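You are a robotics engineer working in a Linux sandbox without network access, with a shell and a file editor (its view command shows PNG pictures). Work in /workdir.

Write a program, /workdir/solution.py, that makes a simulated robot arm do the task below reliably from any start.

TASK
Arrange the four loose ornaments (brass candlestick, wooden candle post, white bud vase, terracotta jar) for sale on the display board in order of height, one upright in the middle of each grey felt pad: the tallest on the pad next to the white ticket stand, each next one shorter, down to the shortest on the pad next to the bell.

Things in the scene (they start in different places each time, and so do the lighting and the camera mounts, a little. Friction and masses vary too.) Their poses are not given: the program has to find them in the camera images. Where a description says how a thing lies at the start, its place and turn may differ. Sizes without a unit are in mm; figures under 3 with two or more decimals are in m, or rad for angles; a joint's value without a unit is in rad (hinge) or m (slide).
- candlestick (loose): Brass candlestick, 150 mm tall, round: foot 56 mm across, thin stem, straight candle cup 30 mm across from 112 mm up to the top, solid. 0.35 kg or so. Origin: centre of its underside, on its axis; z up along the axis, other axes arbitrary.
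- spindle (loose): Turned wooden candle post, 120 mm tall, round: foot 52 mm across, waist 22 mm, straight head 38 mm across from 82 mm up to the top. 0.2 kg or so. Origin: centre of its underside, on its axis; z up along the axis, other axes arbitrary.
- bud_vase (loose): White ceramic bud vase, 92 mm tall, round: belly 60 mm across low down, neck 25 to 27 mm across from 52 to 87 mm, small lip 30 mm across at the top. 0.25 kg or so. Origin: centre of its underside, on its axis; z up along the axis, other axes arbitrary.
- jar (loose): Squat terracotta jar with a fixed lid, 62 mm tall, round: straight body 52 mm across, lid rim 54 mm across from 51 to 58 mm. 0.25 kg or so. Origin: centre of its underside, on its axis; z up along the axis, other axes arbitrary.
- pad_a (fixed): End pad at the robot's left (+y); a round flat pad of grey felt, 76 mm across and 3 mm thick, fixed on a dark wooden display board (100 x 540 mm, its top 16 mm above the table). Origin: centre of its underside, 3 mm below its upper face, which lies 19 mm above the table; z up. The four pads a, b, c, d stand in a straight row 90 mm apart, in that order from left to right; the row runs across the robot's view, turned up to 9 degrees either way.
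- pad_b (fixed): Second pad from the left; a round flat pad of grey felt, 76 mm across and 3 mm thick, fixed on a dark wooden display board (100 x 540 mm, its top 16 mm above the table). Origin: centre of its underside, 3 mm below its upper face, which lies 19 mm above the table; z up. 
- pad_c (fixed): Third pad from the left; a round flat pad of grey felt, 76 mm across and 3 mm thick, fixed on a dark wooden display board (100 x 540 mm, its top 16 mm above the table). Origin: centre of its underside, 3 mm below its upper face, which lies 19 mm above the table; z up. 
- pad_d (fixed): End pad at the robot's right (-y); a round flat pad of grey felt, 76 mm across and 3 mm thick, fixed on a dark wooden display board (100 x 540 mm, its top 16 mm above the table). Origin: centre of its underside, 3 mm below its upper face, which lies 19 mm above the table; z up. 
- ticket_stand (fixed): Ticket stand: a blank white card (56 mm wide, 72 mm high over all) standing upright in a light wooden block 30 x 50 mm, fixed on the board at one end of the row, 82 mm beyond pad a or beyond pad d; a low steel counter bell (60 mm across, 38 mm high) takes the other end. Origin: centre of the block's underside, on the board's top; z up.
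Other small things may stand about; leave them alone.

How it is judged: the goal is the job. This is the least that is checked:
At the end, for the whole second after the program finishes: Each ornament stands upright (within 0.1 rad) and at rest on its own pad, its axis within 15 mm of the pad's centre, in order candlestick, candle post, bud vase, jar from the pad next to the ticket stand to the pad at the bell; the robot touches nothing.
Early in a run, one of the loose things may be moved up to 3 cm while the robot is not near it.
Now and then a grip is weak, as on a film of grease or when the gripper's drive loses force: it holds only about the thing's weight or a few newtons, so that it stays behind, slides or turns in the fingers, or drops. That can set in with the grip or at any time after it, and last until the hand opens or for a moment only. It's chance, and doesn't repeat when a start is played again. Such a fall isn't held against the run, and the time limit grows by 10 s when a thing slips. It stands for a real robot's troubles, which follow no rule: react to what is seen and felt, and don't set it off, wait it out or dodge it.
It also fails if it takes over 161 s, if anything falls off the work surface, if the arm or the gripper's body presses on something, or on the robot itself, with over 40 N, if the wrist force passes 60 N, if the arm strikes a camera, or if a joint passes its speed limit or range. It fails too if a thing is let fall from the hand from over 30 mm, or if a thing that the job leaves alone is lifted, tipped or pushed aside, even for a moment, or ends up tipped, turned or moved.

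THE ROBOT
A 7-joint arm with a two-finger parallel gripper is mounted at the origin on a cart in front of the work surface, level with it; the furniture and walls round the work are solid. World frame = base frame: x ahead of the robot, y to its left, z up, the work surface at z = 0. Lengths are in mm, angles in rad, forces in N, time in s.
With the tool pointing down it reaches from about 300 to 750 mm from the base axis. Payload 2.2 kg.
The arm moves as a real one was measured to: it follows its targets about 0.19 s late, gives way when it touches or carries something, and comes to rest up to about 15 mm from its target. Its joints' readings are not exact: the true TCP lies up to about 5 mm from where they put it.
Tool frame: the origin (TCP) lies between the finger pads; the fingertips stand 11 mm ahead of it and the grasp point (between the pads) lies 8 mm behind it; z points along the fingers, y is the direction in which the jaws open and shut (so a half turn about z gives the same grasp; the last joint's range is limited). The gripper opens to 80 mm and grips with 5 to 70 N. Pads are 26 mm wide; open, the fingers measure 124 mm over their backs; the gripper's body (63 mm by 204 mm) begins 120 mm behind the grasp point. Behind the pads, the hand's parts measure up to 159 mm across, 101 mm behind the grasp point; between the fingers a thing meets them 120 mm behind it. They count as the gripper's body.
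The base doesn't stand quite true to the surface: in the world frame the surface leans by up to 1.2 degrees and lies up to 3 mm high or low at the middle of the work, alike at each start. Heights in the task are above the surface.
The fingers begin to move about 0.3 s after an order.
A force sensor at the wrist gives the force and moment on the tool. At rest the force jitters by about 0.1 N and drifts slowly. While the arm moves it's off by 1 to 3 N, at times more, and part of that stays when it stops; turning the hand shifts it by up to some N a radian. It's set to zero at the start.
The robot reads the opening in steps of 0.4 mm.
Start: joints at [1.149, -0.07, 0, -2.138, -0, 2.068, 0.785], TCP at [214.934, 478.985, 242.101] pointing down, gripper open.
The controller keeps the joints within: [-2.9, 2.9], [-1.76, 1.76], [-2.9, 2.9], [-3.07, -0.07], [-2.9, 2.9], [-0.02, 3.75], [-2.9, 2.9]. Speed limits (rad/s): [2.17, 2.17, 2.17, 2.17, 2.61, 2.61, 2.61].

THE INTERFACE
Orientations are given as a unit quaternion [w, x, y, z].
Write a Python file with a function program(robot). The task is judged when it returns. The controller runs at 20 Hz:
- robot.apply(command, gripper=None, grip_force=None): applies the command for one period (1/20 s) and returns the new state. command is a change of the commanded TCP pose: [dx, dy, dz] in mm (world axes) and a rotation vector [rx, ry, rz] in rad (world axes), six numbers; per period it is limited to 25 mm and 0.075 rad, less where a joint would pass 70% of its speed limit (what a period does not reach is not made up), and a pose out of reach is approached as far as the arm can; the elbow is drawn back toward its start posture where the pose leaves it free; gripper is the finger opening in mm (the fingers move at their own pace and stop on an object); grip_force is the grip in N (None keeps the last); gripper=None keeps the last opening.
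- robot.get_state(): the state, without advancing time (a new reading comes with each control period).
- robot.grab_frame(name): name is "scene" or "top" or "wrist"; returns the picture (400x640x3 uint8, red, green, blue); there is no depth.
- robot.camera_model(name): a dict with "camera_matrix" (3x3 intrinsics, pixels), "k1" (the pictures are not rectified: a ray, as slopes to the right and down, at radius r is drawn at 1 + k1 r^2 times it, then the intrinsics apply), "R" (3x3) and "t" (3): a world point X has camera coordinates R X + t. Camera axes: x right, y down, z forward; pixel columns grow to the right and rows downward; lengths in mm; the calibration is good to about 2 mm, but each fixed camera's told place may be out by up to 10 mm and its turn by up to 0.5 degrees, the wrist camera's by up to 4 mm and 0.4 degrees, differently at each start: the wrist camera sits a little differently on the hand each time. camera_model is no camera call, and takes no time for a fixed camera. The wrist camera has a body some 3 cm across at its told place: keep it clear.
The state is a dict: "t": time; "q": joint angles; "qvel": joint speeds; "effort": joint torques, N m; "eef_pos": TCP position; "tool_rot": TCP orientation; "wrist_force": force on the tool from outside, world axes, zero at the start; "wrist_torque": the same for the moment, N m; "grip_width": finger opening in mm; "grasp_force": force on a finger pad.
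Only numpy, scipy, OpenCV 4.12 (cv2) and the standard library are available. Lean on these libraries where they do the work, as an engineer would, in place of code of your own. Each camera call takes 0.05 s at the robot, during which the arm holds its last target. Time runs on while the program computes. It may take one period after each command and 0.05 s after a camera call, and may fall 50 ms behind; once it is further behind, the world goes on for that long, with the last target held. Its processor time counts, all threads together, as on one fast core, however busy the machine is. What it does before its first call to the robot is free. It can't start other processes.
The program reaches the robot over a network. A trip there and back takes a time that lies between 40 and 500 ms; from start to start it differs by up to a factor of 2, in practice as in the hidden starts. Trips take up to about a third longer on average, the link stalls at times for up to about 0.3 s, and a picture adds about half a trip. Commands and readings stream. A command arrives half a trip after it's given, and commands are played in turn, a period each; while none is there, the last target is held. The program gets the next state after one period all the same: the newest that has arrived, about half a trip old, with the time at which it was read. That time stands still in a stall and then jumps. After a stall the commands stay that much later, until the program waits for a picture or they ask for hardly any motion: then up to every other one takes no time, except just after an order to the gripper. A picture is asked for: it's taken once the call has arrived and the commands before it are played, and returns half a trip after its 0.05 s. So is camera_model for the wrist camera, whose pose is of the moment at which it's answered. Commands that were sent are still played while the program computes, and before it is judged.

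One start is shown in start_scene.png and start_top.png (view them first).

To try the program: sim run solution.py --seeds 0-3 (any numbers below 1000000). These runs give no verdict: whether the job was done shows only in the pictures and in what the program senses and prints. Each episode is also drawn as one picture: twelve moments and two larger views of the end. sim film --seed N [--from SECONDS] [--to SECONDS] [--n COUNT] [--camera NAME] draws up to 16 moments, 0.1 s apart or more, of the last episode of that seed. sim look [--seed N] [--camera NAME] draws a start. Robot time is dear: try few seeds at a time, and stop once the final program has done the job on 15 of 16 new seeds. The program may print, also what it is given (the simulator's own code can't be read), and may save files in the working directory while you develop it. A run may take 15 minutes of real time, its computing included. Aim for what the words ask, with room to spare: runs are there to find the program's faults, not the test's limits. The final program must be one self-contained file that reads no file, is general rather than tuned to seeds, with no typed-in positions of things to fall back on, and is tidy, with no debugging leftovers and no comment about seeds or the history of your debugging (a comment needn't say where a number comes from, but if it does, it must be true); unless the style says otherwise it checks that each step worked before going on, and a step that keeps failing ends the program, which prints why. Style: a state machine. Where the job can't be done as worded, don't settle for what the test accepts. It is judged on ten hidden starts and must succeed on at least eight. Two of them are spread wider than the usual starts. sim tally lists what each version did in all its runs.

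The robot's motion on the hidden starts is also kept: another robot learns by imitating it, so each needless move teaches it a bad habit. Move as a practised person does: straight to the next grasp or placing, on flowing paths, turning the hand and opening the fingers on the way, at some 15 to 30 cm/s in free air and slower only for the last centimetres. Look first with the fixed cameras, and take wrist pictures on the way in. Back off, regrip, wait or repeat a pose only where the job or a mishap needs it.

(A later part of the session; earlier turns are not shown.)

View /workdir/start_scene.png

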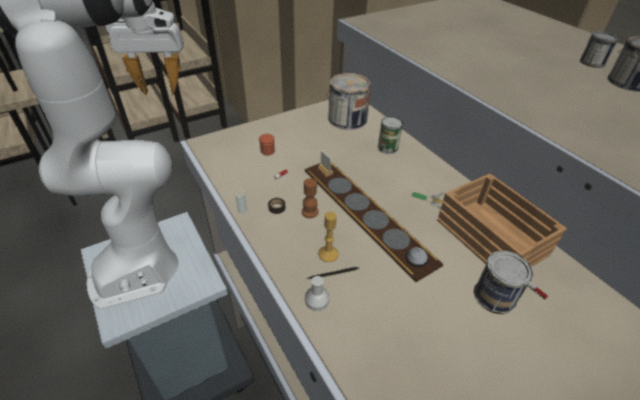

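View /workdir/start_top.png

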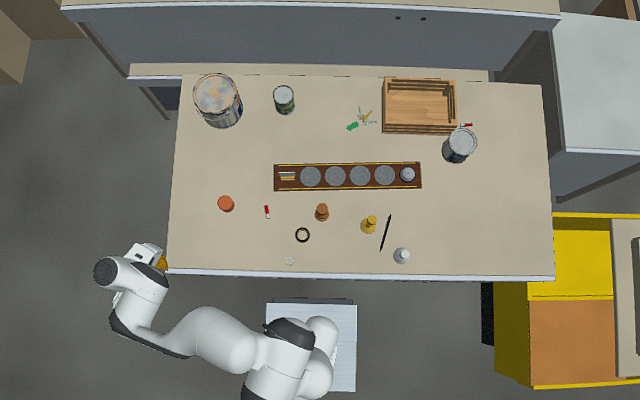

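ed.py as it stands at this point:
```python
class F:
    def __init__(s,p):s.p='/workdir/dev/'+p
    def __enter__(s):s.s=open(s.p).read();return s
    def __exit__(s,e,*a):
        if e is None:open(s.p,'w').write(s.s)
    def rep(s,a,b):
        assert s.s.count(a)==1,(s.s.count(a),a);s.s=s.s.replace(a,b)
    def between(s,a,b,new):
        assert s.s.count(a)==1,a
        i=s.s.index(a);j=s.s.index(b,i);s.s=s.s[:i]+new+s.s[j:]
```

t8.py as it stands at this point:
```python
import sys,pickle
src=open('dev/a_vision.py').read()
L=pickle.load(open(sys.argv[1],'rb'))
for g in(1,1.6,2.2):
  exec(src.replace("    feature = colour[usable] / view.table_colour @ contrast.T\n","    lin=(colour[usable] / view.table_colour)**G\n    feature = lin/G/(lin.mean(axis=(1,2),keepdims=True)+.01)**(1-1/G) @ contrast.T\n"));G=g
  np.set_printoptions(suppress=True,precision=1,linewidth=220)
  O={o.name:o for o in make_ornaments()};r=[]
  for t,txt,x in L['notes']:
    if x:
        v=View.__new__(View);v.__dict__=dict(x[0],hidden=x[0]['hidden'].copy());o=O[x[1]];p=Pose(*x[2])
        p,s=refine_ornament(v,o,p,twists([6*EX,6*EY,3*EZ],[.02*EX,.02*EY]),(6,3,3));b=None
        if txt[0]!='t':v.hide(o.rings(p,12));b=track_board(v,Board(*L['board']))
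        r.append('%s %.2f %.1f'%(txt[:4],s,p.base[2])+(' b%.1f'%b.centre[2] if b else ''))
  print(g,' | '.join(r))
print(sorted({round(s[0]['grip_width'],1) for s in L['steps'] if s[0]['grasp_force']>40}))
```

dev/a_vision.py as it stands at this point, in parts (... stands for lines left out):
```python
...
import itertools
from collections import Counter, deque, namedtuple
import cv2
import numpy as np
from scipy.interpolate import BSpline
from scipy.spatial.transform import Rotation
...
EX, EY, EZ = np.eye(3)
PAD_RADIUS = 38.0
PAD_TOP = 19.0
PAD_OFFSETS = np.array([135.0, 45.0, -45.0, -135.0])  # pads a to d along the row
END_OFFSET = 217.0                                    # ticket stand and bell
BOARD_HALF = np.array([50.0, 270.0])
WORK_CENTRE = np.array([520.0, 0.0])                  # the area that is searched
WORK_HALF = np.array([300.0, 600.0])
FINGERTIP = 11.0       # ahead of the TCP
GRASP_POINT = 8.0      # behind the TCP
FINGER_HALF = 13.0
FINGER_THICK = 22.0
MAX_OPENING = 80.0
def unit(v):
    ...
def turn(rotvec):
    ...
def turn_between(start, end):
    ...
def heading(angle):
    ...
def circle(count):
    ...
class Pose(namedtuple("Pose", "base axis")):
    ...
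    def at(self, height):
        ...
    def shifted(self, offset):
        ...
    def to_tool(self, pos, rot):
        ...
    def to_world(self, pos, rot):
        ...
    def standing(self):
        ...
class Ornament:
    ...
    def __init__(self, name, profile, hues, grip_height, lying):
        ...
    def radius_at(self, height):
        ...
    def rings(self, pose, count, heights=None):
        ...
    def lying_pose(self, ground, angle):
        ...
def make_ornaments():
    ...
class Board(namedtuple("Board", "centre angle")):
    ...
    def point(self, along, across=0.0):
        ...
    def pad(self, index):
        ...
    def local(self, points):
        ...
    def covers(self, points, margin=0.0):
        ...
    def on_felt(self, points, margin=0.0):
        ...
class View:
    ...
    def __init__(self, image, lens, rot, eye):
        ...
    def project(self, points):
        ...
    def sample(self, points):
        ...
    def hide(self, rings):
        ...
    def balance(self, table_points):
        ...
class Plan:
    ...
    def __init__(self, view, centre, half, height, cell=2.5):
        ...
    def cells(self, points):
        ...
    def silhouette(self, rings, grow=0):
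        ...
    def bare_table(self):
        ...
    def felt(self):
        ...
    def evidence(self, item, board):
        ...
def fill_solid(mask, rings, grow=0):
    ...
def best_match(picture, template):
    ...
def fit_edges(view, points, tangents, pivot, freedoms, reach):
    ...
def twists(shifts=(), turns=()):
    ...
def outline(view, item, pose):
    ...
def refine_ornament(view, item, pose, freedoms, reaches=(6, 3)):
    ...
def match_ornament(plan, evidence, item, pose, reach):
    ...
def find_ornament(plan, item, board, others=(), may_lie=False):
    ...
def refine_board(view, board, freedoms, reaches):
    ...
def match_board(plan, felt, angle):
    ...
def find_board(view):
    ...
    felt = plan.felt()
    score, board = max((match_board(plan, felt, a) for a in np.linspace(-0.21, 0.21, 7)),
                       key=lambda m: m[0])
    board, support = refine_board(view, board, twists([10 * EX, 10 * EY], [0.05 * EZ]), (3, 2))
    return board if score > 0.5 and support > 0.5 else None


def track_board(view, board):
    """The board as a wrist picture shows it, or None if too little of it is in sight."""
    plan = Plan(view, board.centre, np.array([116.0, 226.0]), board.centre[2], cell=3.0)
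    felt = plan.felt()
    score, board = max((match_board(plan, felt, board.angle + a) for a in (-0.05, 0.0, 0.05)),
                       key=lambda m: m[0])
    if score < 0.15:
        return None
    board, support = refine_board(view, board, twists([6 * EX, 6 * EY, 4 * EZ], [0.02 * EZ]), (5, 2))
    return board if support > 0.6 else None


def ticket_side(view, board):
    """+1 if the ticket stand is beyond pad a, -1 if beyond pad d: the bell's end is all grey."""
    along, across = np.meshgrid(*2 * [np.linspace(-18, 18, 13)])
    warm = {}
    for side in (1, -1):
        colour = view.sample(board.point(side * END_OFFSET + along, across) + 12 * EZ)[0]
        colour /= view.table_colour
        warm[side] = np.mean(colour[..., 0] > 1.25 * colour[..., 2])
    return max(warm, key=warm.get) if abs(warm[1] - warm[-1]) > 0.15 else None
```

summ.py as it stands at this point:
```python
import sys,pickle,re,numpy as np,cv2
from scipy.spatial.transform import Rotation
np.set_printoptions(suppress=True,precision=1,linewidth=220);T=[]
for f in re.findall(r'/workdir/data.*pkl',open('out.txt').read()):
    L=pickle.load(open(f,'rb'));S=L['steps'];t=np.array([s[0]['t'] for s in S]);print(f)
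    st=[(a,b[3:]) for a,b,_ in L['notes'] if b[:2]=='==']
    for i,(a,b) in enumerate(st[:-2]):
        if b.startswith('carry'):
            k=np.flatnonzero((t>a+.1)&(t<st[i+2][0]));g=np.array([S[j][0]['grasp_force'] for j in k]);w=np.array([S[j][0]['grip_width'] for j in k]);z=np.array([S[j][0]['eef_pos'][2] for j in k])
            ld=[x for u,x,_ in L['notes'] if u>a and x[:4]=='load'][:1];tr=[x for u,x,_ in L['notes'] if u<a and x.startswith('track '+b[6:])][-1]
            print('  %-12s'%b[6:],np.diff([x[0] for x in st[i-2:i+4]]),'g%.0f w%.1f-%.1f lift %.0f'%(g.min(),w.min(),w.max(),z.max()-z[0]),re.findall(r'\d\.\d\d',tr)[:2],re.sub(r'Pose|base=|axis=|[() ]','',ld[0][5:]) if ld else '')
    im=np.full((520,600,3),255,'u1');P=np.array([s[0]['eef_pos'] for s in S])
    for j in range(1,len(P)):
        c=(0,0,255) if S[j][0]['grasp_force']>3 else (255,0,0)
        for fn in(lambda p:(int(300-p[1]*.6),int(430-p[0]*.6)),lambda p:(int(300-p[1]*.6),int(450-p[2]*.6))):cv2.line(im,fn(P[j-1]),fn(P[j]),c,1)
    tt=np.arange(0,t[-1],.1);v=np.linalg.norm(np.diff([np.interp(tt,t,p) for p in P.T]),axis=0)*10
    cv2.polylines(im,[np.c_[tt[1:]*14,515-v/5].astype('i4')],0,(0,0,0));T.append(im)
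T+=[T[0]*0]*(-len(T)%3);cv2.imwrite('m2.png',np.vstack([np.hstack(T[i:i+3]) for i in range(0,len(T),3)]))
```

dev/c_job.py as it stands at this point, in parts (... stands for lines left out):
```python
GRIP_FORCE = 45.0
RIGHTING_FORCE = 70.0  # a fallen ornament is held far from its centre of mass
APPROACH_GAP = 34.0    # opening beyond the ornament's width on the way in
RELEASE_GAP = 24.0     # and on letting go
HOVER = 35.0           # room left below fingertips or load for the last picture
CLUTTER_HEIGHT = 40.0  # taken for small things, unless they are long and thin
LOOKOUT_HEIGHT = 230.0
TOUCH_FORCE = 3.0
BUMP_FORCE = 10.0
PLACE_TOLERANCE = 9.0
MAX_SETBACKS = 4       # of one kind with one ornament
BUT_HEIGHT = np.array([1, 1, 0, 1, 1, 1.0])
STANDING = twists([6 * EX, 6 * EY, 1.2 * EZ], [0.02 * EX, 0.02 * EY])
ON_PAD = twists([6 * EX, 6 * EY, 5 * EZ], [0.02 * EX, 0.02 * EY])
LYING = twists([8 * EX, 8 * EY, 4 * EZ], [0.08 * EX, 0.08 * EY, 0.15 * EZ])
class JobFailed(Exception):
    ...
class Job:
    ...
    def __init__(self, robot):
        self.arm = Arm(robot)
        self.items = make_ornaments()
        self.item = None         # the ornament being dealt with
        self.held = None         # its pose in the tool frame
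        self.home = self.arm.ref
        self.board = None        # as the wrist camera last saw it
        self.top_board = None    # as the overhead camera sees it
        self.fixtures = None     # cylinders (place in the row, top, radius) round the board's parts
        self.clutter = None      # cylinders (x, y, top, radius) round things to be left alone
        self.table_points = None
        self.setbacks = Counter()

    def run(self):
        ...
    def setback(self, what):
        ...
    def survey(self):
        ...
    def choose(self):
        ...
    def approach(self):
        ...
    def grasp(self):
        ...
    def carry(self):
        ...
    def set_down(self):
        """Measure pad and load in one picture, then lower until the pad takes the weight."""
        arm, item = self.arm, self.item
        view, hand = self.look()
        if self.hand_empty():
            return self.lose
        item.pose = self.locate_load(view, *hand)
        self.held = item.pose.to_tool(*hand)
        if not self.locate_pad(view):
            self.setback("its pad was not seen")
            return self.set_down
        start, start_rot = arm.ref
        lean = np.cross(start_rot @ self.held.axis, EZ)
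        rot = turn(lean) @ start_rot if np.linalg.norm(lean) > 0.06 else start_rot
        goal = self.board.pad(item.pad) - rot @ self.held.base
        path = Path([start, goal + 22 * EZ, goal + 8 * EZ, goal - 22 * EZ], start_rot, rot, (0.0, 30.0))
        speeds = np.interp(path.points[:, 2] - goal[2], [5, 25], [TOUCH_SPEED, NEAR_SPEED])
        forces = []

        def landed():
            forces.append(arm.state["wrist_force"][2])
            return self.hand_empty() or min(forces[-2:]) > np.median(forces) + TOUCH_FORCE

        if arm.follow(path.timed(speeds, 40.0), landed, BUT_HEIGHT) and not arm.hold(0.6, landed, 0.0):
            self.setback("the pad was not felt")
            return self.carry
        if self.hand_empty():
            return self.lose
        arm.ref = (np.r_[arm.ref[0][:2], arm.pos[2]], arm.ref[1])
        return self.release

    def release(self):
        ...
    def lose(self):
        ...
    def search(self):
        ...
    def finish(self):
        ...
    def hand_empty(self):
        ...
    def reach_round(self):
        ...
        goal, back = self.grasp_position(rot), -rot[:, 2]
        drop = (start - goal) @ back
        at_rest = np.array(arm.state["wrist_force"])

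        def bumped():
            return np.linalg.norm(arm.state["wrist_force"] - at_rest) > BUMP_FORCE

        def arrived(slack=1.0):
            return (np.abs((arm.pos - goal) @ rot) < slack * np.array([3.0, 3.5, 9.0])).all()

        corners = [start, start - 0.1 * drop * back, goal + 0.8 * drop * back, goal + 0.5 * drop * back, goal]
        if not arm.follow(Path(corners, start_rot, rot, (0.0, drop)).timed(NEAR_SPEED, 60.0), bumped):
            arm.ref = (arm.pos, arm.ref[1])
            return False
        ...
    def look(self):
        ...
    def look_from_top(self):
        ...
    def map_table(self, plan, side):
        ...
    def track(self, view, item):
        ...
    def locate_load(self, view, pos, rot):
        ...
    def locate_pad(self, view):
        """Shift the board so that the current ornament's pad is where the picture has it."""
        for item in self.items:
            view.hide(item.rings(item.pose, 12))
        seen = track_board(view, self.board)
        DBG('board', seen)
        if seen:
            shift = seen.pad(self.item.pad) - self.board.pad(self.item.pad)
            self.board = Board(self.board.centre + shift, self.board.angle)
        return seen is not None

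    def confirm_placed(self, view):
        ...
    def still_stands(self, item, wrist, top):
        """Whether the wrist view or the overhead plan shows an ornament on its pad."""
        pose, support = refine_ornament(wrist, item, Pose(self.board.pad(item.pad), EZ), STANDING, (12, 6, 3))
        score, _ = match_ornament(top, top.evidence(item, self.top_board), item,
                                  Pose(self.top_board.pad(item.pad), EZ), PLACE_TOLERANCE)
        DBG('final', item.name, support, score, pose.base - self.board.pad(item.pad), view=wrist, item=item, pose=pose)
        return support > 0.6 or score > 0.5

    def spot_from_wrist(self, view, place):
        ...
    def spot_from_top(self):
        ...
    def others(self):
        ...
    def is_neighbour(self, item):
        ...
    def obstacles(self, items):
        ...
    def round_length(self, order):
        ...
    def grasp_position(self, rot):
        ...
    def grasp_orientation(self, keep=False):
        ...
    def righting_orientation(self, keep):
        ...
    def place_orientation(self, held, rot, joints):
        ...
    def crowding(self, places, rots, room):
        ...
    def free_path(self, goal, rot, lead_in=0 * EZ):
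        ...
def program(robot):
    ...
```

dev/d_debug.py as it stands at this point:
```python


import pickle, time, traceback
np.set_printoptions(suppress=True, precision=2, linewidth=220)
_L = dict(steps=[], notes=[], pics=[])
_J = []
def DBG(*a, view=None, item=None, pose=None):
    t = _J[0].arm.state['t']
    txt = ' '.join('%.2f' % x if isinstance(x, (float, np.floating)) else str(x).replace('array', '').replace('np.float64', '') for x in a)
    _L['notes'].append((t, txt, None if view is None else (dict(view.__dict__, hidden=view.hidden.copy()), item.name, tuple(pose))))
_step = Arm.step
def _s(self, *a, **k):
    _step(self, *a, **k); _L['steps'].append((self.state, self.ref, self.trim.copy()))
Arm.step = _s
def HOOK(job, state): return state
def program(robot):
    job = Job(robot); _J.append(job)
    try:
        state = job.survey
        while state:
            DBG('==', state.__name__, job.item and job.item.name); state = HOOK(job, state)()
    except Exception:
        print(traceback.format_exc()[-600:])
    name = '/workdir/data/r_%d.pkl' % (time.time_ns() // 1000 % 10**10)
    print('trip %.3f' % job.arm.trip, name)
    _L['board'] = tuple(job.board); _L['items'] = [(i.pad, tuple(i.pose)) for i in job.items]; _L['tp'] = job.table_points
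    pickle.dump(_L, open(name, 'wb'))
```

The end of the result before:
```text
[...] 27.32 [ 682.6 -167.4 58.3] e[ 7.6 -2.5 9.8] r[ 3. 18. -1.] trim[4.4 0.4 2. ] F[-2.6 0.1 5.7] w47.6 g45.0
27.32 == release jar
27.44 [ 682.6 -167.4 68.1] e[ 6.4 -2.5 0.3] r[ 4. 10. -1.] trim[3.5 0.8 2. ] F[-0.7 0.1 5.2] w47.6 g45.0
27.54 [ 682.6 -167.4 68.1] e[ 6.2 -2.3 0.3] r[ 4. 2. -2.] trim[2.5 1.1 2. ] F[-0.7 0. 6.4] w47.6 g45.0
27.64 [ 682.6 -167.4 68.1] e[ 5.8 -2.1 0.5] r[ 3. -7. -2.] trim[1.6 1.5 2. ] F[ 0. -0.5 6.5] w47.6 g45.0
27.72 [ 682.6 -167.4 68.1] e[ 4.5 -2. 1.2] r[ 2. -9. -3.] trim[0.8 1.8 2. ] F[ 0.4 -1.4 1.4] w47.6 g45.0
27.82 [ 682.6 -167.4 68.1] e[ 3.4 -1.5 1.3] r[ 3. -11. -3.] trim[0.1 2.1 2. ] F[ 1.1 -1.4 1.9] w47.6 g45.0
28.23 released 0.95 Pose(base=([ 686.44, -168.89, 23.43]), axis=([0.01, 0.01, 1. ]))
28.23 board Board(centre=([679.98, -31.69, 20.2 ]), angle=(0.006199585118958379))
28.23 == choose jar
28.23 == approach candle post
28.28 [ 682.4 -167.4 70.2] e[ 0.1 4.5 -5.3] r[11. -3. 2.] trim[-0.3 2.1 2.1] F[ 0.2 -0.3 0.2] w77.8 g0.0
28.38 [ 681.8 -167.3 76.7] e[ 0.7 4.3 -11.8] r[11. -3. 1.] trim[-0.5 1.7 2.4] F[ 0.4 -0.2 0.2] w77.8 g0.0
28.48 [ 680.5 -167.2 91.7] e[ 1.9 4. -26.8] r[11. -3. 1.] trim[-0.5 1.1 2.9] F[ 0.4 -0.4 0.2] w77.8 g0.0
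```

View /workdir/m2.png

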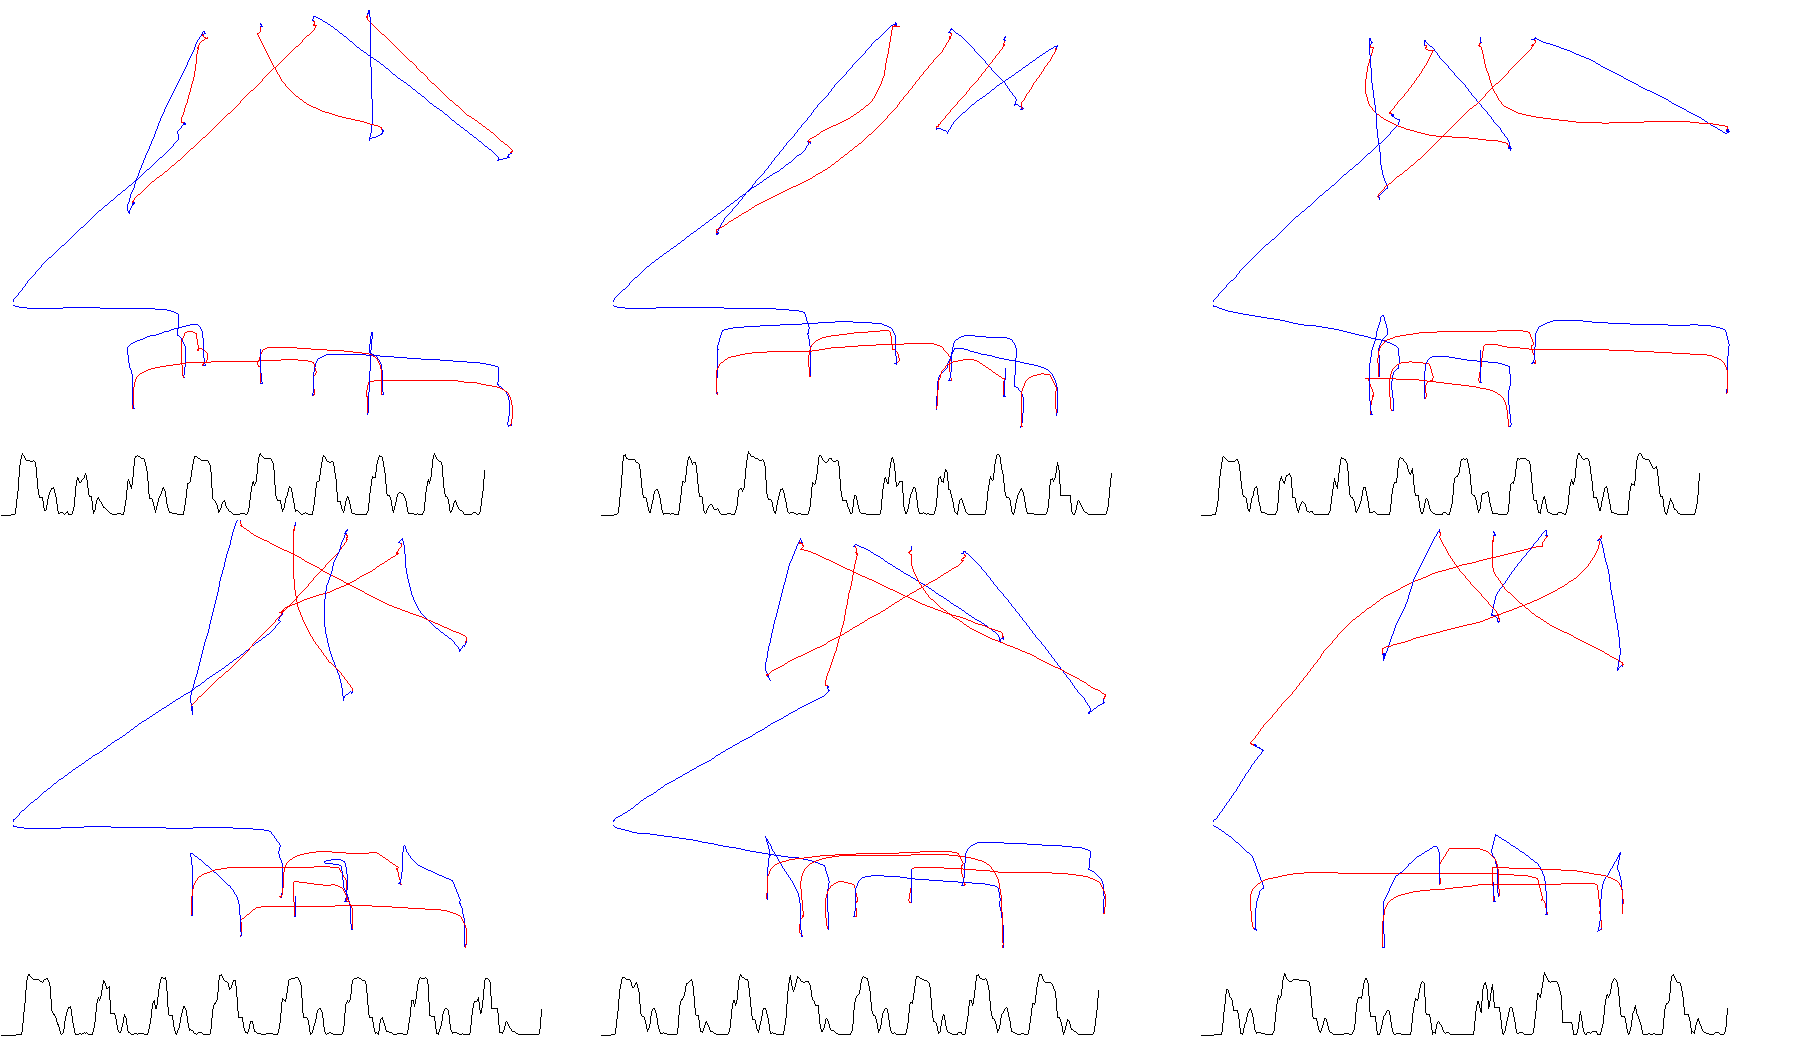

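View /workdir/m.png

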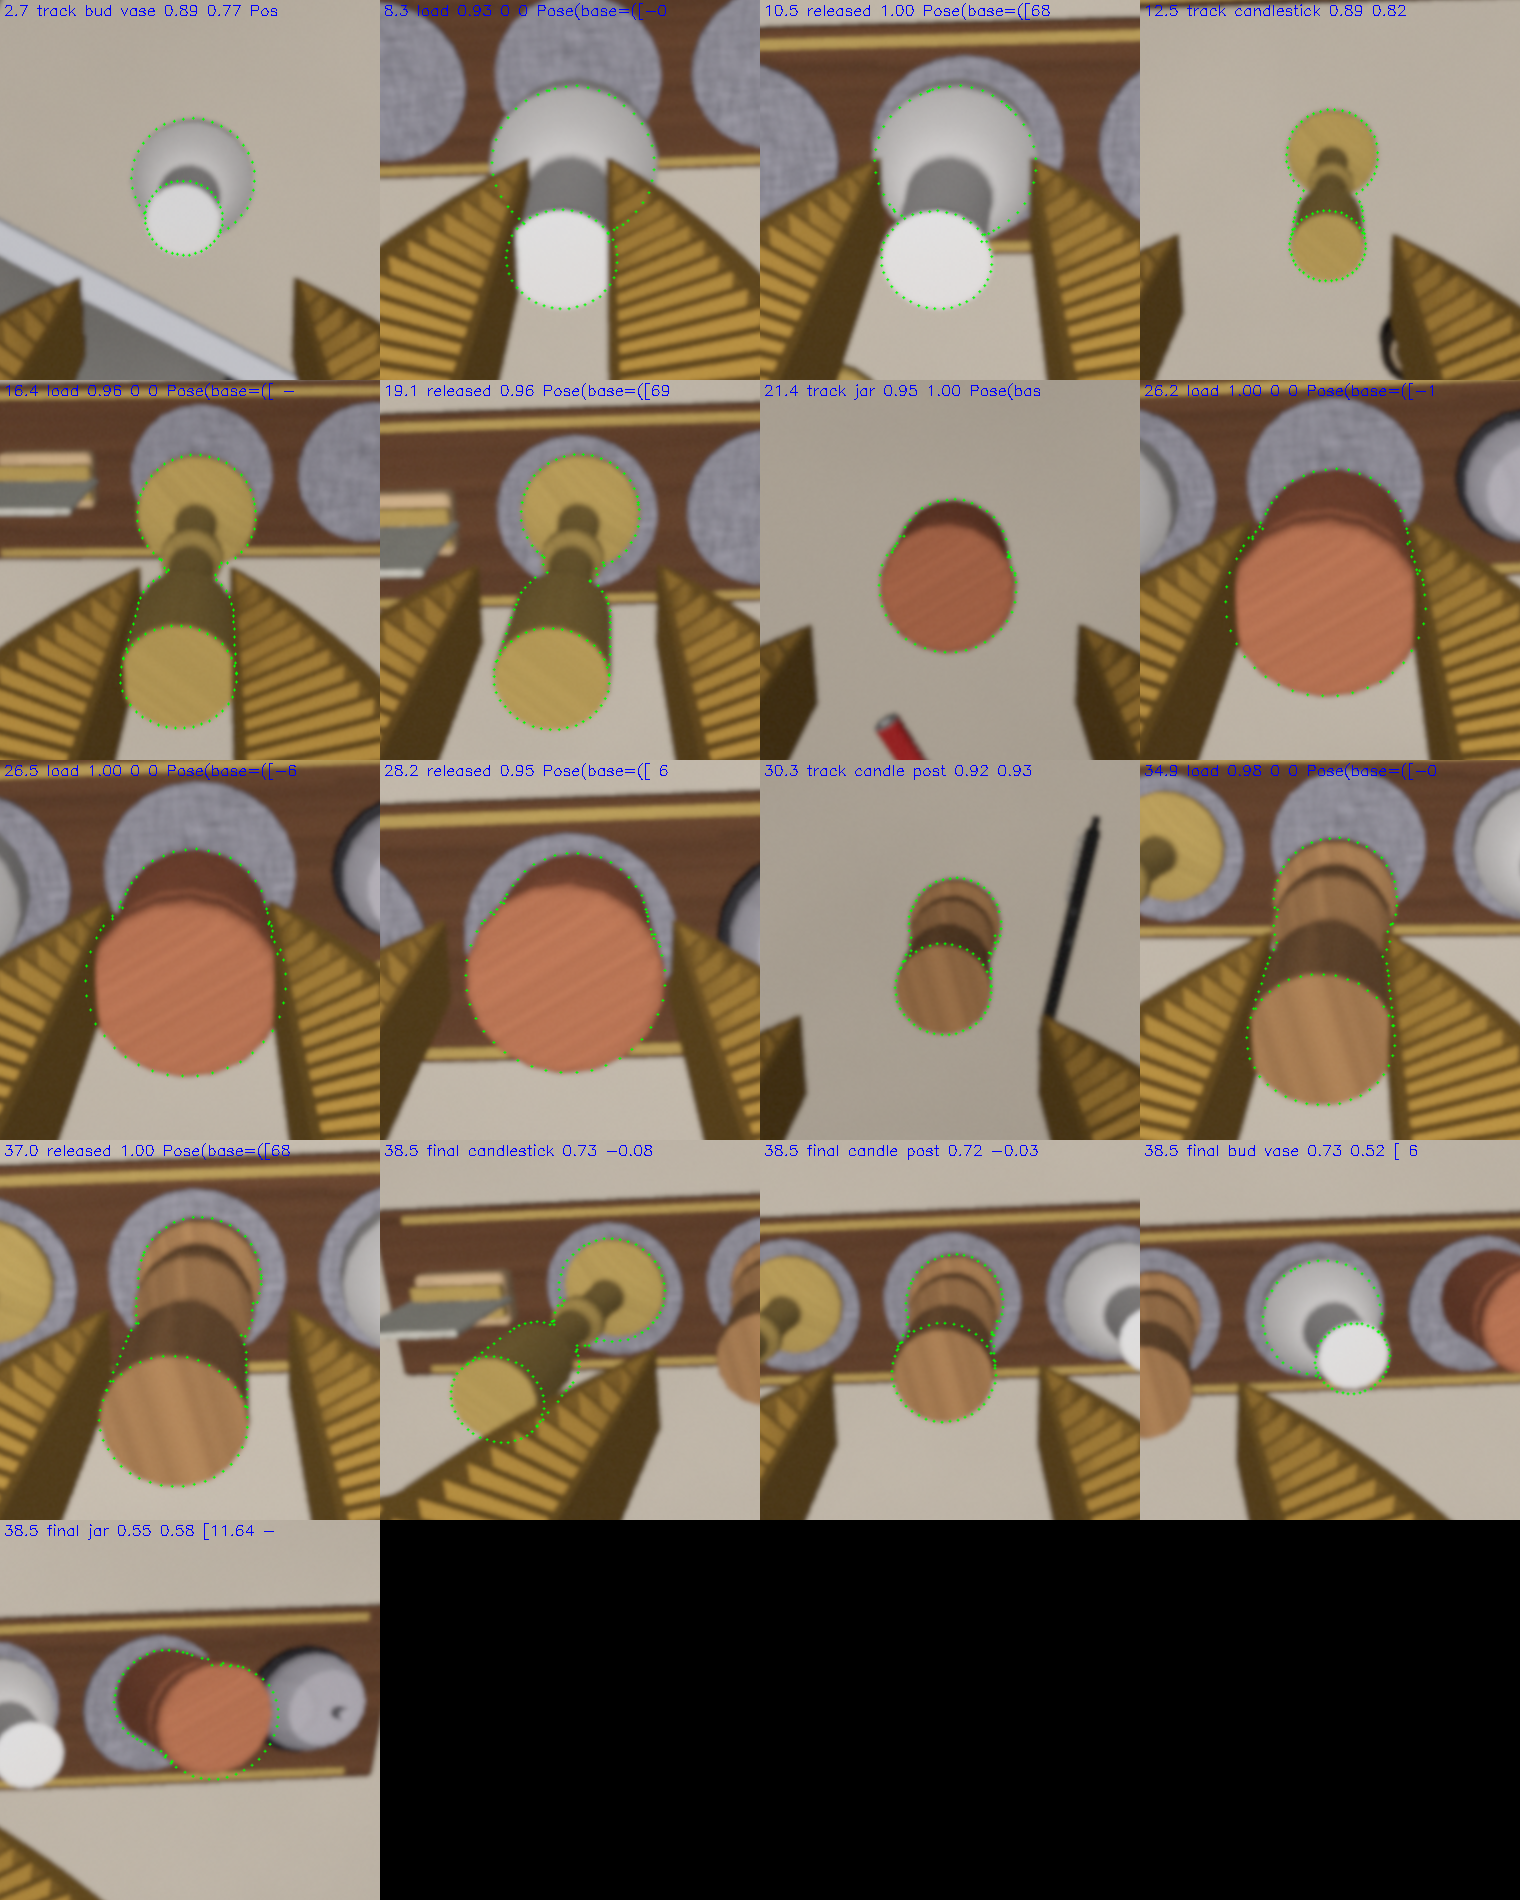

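```bash
cd /workdir; cp out.txt out_a.txt; cat > t9.py <<'E'
import sys,pickle,re
src=open('dev/a_vision.py').read()
exec(re.sub(r"    return board if support > 0.\d+ else None\n\n\ndef ticket","    return board,score,support\n\n\ndef ticket",src).replace("if score < 0.15","if score < -1"))
np.set_printoptions(suppress=True,precision=1,linewidth=220)
ON=twists([6*EX,6*EY,5*EZ],[.02*EX,.02*EY])
for f in re.findall(r'/workdir/data.*pkl',open('out_a.txt').read()):
  L=pickle.load(open(f,'rb'));O={o.name:o for o in make_ornaments()};done={};r=[];e=[];fin=[];B=Board(*L['board'])
  for o,(pad,_) in zip(O.values(),L['items']):o.pad=pad
  for t,txt,x in L['notes']:
    if x and txt[0] in 'lrf':
        v=View.__new__(View);v.__dict__=dict(x[0],hidden=x[0]['hidden'].copy());o=O[x[1]]
        if txt[0]=='f':
            fin.append(refine_ornament(v,o,Pose(b.pad(o.pad),EZ),ON,(9,5,3))[1]);continue
        done[x[1]]=Pose(*x[2])
        for k,p in done.items():v.hide(O[k].rings(p,12))
        b,sc,su=track_board(v,B);r.append('%.2f/%.2f/%.3f'%(sc,su,b.angle-B.angle))
        v.hidden=x[0]['hidden'].copy()
        if txt[0]=='l':e+=[refine_ornament(v,q,Pose(b.pad(q.pad),EZ),ON,(9,5,3))[1] for q in O.values() if q.name not in done]
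  print(*r);print('   final',np.array(fin)*100,'empty',np.array(e)*100)
E
python3 t9.py
```

```text
0.83/0.95/0.045 0.71/0.95/0.043 0.66/0.96/0.039 0.55/0.83/0.038 0.40/0.96/0.040 0.28/0.90/0.042 0.43/0.94/0.039 0.33/0.99/0.043
   final [93.6 94.3 94.7 91.9] empty [11.9 30.3 28.4 13.6 25.  19.7]
0.79/0.95/0.036 0.72/0.91/0.037 0.68/0.97/0.035 0.61/0.93/0.037 0.44/0.98/0.032 0.30/0.94/0.033 0.40/0.88/0.037 0.31/0.86/0.037
   final [90.2 90.5 86.3 94.8] empty [19.7 27.6 38.8 36.5 26.2 30.9]
0.81/0.91/0.042 0.71/0.90/0.040 0.57/1.00/0.042 0.40/1.00/0.043 0.51/0.97/0.033 0.43/0.99/0.035 0.40/0.99/0.035 0.32/0.93/0.039
   final [97.7 93.6 82.7 91.5] empty [18.5 15.7 25.4 54.8 15.7 19. ]
0.77/1.00/0.047 0.67/0.94/0.046 0.58/0.92/0.052 0.46/0.96/0.052 0.53/0.99/0.047 0.43/0.94/0.047 0.41/0.98/0.049 0.32/0.97/0.051
   final [93.5 92.4 92.4 97.7] empty [20.7 33.3 32.2 20.8 25.7 35.2]
0.80/0.88/0.045 0.70/0.87/0.044 0.56/0.93/0.046 0.39/0.97/0.047 0.53/0.96/0.040 0.43/0.99/0.040 0.40/0.96/0.040 0.31/0.90/0.043
   final [98.3 95.3 93.8 96.8] empty [28.3 13.3 24.2 46.2 21.6 24.1]
0.80/0.92/0.034 0.65/0.85/0.032 0.64/0.91/0.034 0.57/0.86/0.034 0.34/0.43/0.007 0.38/1.00/0.033 0.29/0.47/0.058 0.42/0.87/0.034 0.33/0.96/0.037
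   final [94.2 92.8 91.4 98.3] empty [26.4 10.2 29.  16.2 26.2 18.9 35.3]
```

```bash
cd /workdir; python3 - <<'E'
from ed import F
with F('a_vision.py') as f:
    f.between("def track_board(","def ticket_side",'''def track_board(view, centre, angles):
    """The board as a wrist picture shows it, or None if too little of it is in sight."""
    plan = Plan(view, centre, np.array([116.0, 226.0]), centre[2], cell=3.0)
    felt = plan.felt()
    freedoms = twists([6 * EX, 6 * EY, 3 * EZ], [0.02 * EZ])
    best, best_support = None, 0.6
    for _, guess in sorted((match_board(plan, felt, a) for a in angles), key=lambda m: -m[0]):
        board, support = refine_board(view, guess, freedoms, (6, 3, 2))
        if support > best_support:
            best, best_support = board, support
        if support > 0.8:
            break
    return best


''')
with F('c_job.py') as f:
    f.between("        self.board = None        # as the wrist","        self.fixtures = None","""        self.top_board = None    # the board as the overhead camera sees it
        self.wrist_board = None  # as the wrist camera last saw it, turned by the joints' errors
        self.board = None        # the first, shifted to agree with the second at the current pad
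""")
    f.between("        seen = track_board(","        return seen is not None","""        if self.wrist_board:
            angles = self.wrist_board.angle + np.linspace(-0.02, 0.02, 3)
        else:
            angles = self.board.angle + np.linspace(-0.06, 0.06, 5)
        seen = track_board(view, self.board.centre, angles)
        DBG('board', seen)
        if seen:
            shift = seen.pad(self.item.pad) - self.board.pad(self.item.pad)
            self.board, self.wrist_board = Board(self.board.centre + shift, self.board.angle), seen
""")
    f.rep("Pose(self.board.pad(item.pad), EZ), STANDING, (12, 6, 3))","Pose(self.wrist_board.pad(item.pad), EZ), ON_PAD, (9, 5, 3))")
    f.rep("support > 0.6 or score > 0.5","support > 0.7 or score > 0.5")
    f.between("        lean = np.cross(start_rot","        speeds = np.interp","""        lean = np.cross(start_rot @ self.held.axis, EZ)
        if np.linalg.norm(lean) > 0.12:
            self.setback("it has turned in the fingers")
            rot = turn(unit(lean) * np.arccos((start_rot @ self.held.axis)[2])) @ start_rot
            hover = self.board.pad(item.pad) + HOVER * EZ - rot @ self.held.base
            arm.follow(Path(np.linspace(start, hover, 3), start_rot, rot).timed(NEAR_SPEED))
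            return self.set_down
        goal = self.board.pad(item.pad) - start_rot @ self.held.base
        path = Path([start, goal + 22 * EZ, goal + 8 * EZ, goal - 22 * EZ], start_rot, start_rot)
""")
    f.rep("        def arrived(slack=1.0):\n            return (np.abs((arm.pos - goal) @ rot) < slack * np.array([3.0, 3.5, 9.0])).all()",
          "        def arrived(slack=1.0):  # the last of the way down is made before the fingers start\n            return (np.abs((arm.pos - goal) @ rot) < slack * np.array([3.0, 3.5, 35.0])).all()")
with F('d_debug.py') as f:
    f.rep("def HOOK(job, state): return state\n",'''MODE = None
_done = set()
def HOOK(job, state):
    if not MODE or state.__name__ != 'carry' or job.item.name in _done or job.arm.state['t'] > 105: return state
    _done.add(job.item.name); arm = job.arm; item = job.item
    rng = np.random.default_rng(int(abs(job.top_board.centre[0]) // 5) + item.pad)
    if MODE == 'drop':
        k = rng.integers(0, 24); n = [0]; real = arm.step
        def step(*a, **kw):
            if n[0] == k: arm.grip(item.width + 8)
            if n[0] == k + 4: arm.grip(0); del arm.step
            n[0] += 1; real(*a, **kw)
        arm.step = step; print('  (test: drop at step %d)' % k)
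        return state
    p, r = arm.ref
    posts = job.obstacles(job.others())[1:]
    a = max(rng.uniform(0, 6.28, 3), key=lambda a: min((np.linalg.norm(posts[:, :2] - (item.pose.base + 110 * heading(a))[:2], axis=1) - posts[:, 3]).min(), (item.pose.base + 110 * heading(a))[0] - 270))
    r2 = turn(heading(a + np.pi / 2) * (0.95 if item.name == 'jar' else 0.7)) @ r
    g = item.pose.base + 26 * EZ - r2 @ job.held.base
    if joints_after(arm.state['q'], g, r2) is None: return state
    print('  (test: topple %s toward %.1f)' % (item.name, a))
    arm.follow(Path([p, p + 30 * EZ, g + 20 * EZ, g], r, r2, (20, 0)).timed(100)); arm.hold(.4); arm.grip(80); arm.hold(1.2)
    return job.lose
''')
E
cat > mk.sh <<'E'
cat dev/[a-d]_*.py | sed "s/^MODE = None/MODE = $1/" > devrun.py
E
sh mk.sh "'drop'"; sim run devrun.py --seeds 7-8 | tee out_d.txt; sh mk.sh "'topple'"; sim run devrun.py --seeds 9-10 | tee out_t.txt
```

```text
seed 7: ran (17.49 s, 0.24 s of it while the program computed)
  peaks (forces smoothed over 0.04 s; joint_speed as a share of its limit): {'wrist_N': 6.62, 'joint_speed': 0.45}
  printed:
      (test: drop at step 13)
    7.4 s: candlestick: slipped out of the fingers
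    Traceback (most recent call last):
      File "/workdir/devrun.py", line 1271, in program
        DBG('==', state.__name__, job.item and job.item.name); state = HOOK(job, state)()
                                                                       ~~~~~~~~~~~~~~~~^^
      File "/workdir/devrun.py", line 853, in carry
        raise JobFailed(f"the {item.name} can't be brought upright to its pad")
    program.JobFailed: the candlestick can't be brought upright to its pad
    
    trip 0.220 /workdir/data/r_8260469074.pkl
seed 8: ran (66.48 s, 1.3 s of it while the program computed)
  peaks (forces smoothed over 0.04 s; joint_speed as a share of its limit): {'wrist_N': 13.64, 'joint_speed': 0.71}
  printed:
      (test: drop at step 18)
    8.1 s: candlestick: slipped out of the fingers
    9.5 s: candlestick: 14.2 mm from the middle of its pad
    16.7 s: candlestick: 2.0 mm from the middle of its pad
      (test: drop at step 11)
    22.1 s: candle post: slipped out of the fingers
    31.9 s: candle post: not seen standing in the middle of its pad
    37.2 s: candle post: not seen under the hand
    47.5 s: candle post: 2.6 mm from the middle of its pad
      (test: drop at step 23)
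    54.3 s: bud vase: slipped out of the fingers
    63.6 s: bud vase: its pad was not seen
    64.0 s: bud vase: its pad was not seen
    64.3 s: bud vase: its pad was not seen
    64.6 s: bud vase: its pad was not seen
    65.0 s: bud vase: its pad was not seen
    Traceback (most recent call last):
      File "/workdir/devrun.py", line 1271, in program
        DBG('==', state.__name__, job.item and job.item.name); state = HOOK(job, state)()
                                                                       ~~~~~~~~~~~~~~~~^^
      File "/workdir/devrun.py", line 870, in set_down
        self.setback("its pad was not seen")
        ~~~~~~~~~~~~^^^^^^^^^^^^^^^^^^^^^^^^
      File "/workdir/devrun.py", line 774, in setback
        raise JobFailed(f"{what}, {self.setbacks[what]} times")
    program.JobFailed: bud vase: its pad was not seen, 5 times
    
    trip 0.183 /workdir/data/r_8458017997.pkl
seed 7 drawn, picture: /workdir/pics/film_34_7.png
seed 8 drawn, picture: /workdir/pics/film_34_8.png
2 run
seed 9: ran (10.93 s, 0.17 s of it while the program computed)
  peaks (forces smoothed over 0.04 s; joint_speed as a share of its limit): {'wrist_N': 3.06, 'joint_speed': 0.7}
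  printed:
      (test: topple candlestick toward 3.3)
    7.8 s: candlestick: slipped out of the fingers
    e.__name__, job.item and job.item.name); state = HOOK(job, state)()
                                                                       ~~~~~~~~~~~~~~~~^^
      File "/workdir/devrun.py", line 812, in approach
        rot = self.grasp_orientation()
      File "/workdir/devrun.py", line 1167, in grasp_orientation
        return self.righting_orientation(keep)
               ~~~~~~~~~~~~~~~~~~~~~~~~~^^^^^^
      File "/workdir/devrun.py", line 1193, in righting_orientation
        raise JobFailed(f"the {item.name} lies where the arm can't stand it up")
    program.JobFailed: the candlestick lies where the arm can't stand it up
    
    trip 0.192 /workdir/data/r_8497821145.pkl
seed 10: ran (77.64 s, 0.65 s of it while the program computed)
  peaks (forces smoothed over 0.04 s; joint_speed as a share of its limit): {'wrist_N': 8.61, 'joint_speed': 0.72}
  printed:
      (test: topple bud vase toward 0.5)
    7.0 s: bud vase: slipped out of the fingers
    16.2 s: bud vase: 3.8 mm from the middle of its pad
      (test: topple candlestick toward 0.9)
    22.7 s: candlestick: slipped out of the fingers
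    34.1 s: candlestick: 6.5 mm from the middle of its pad
      (test: topple candle post toward 4.1)
    40.9 s: candle post: slipped out of the fingers
    51.3 s: candle post: its pad was not seen
    53.6 s: candle post: 4.8 mm from the middle of its pad
    57.9 s: jar: slipped out of the fingers
    66.4 s: jar: 3.6 mm from the middle of its pad
    67.6 s: candlestick: not seen on its pad at the end
    69.3 s: candlestick: 22.3 mm from the middle of its pad
    74.9 s: candlestick: 0.3 mm from the middle of its pad
    All four ornaments stand on their pads.
    trip 0.117 /workdir/data/r_8696859961.pkl
seed 9 drawn, picture: /workdir/pics/film_36_9.png
seed 10 drawn, picture: /workdir/pics/film_36_10.png
2 run
```

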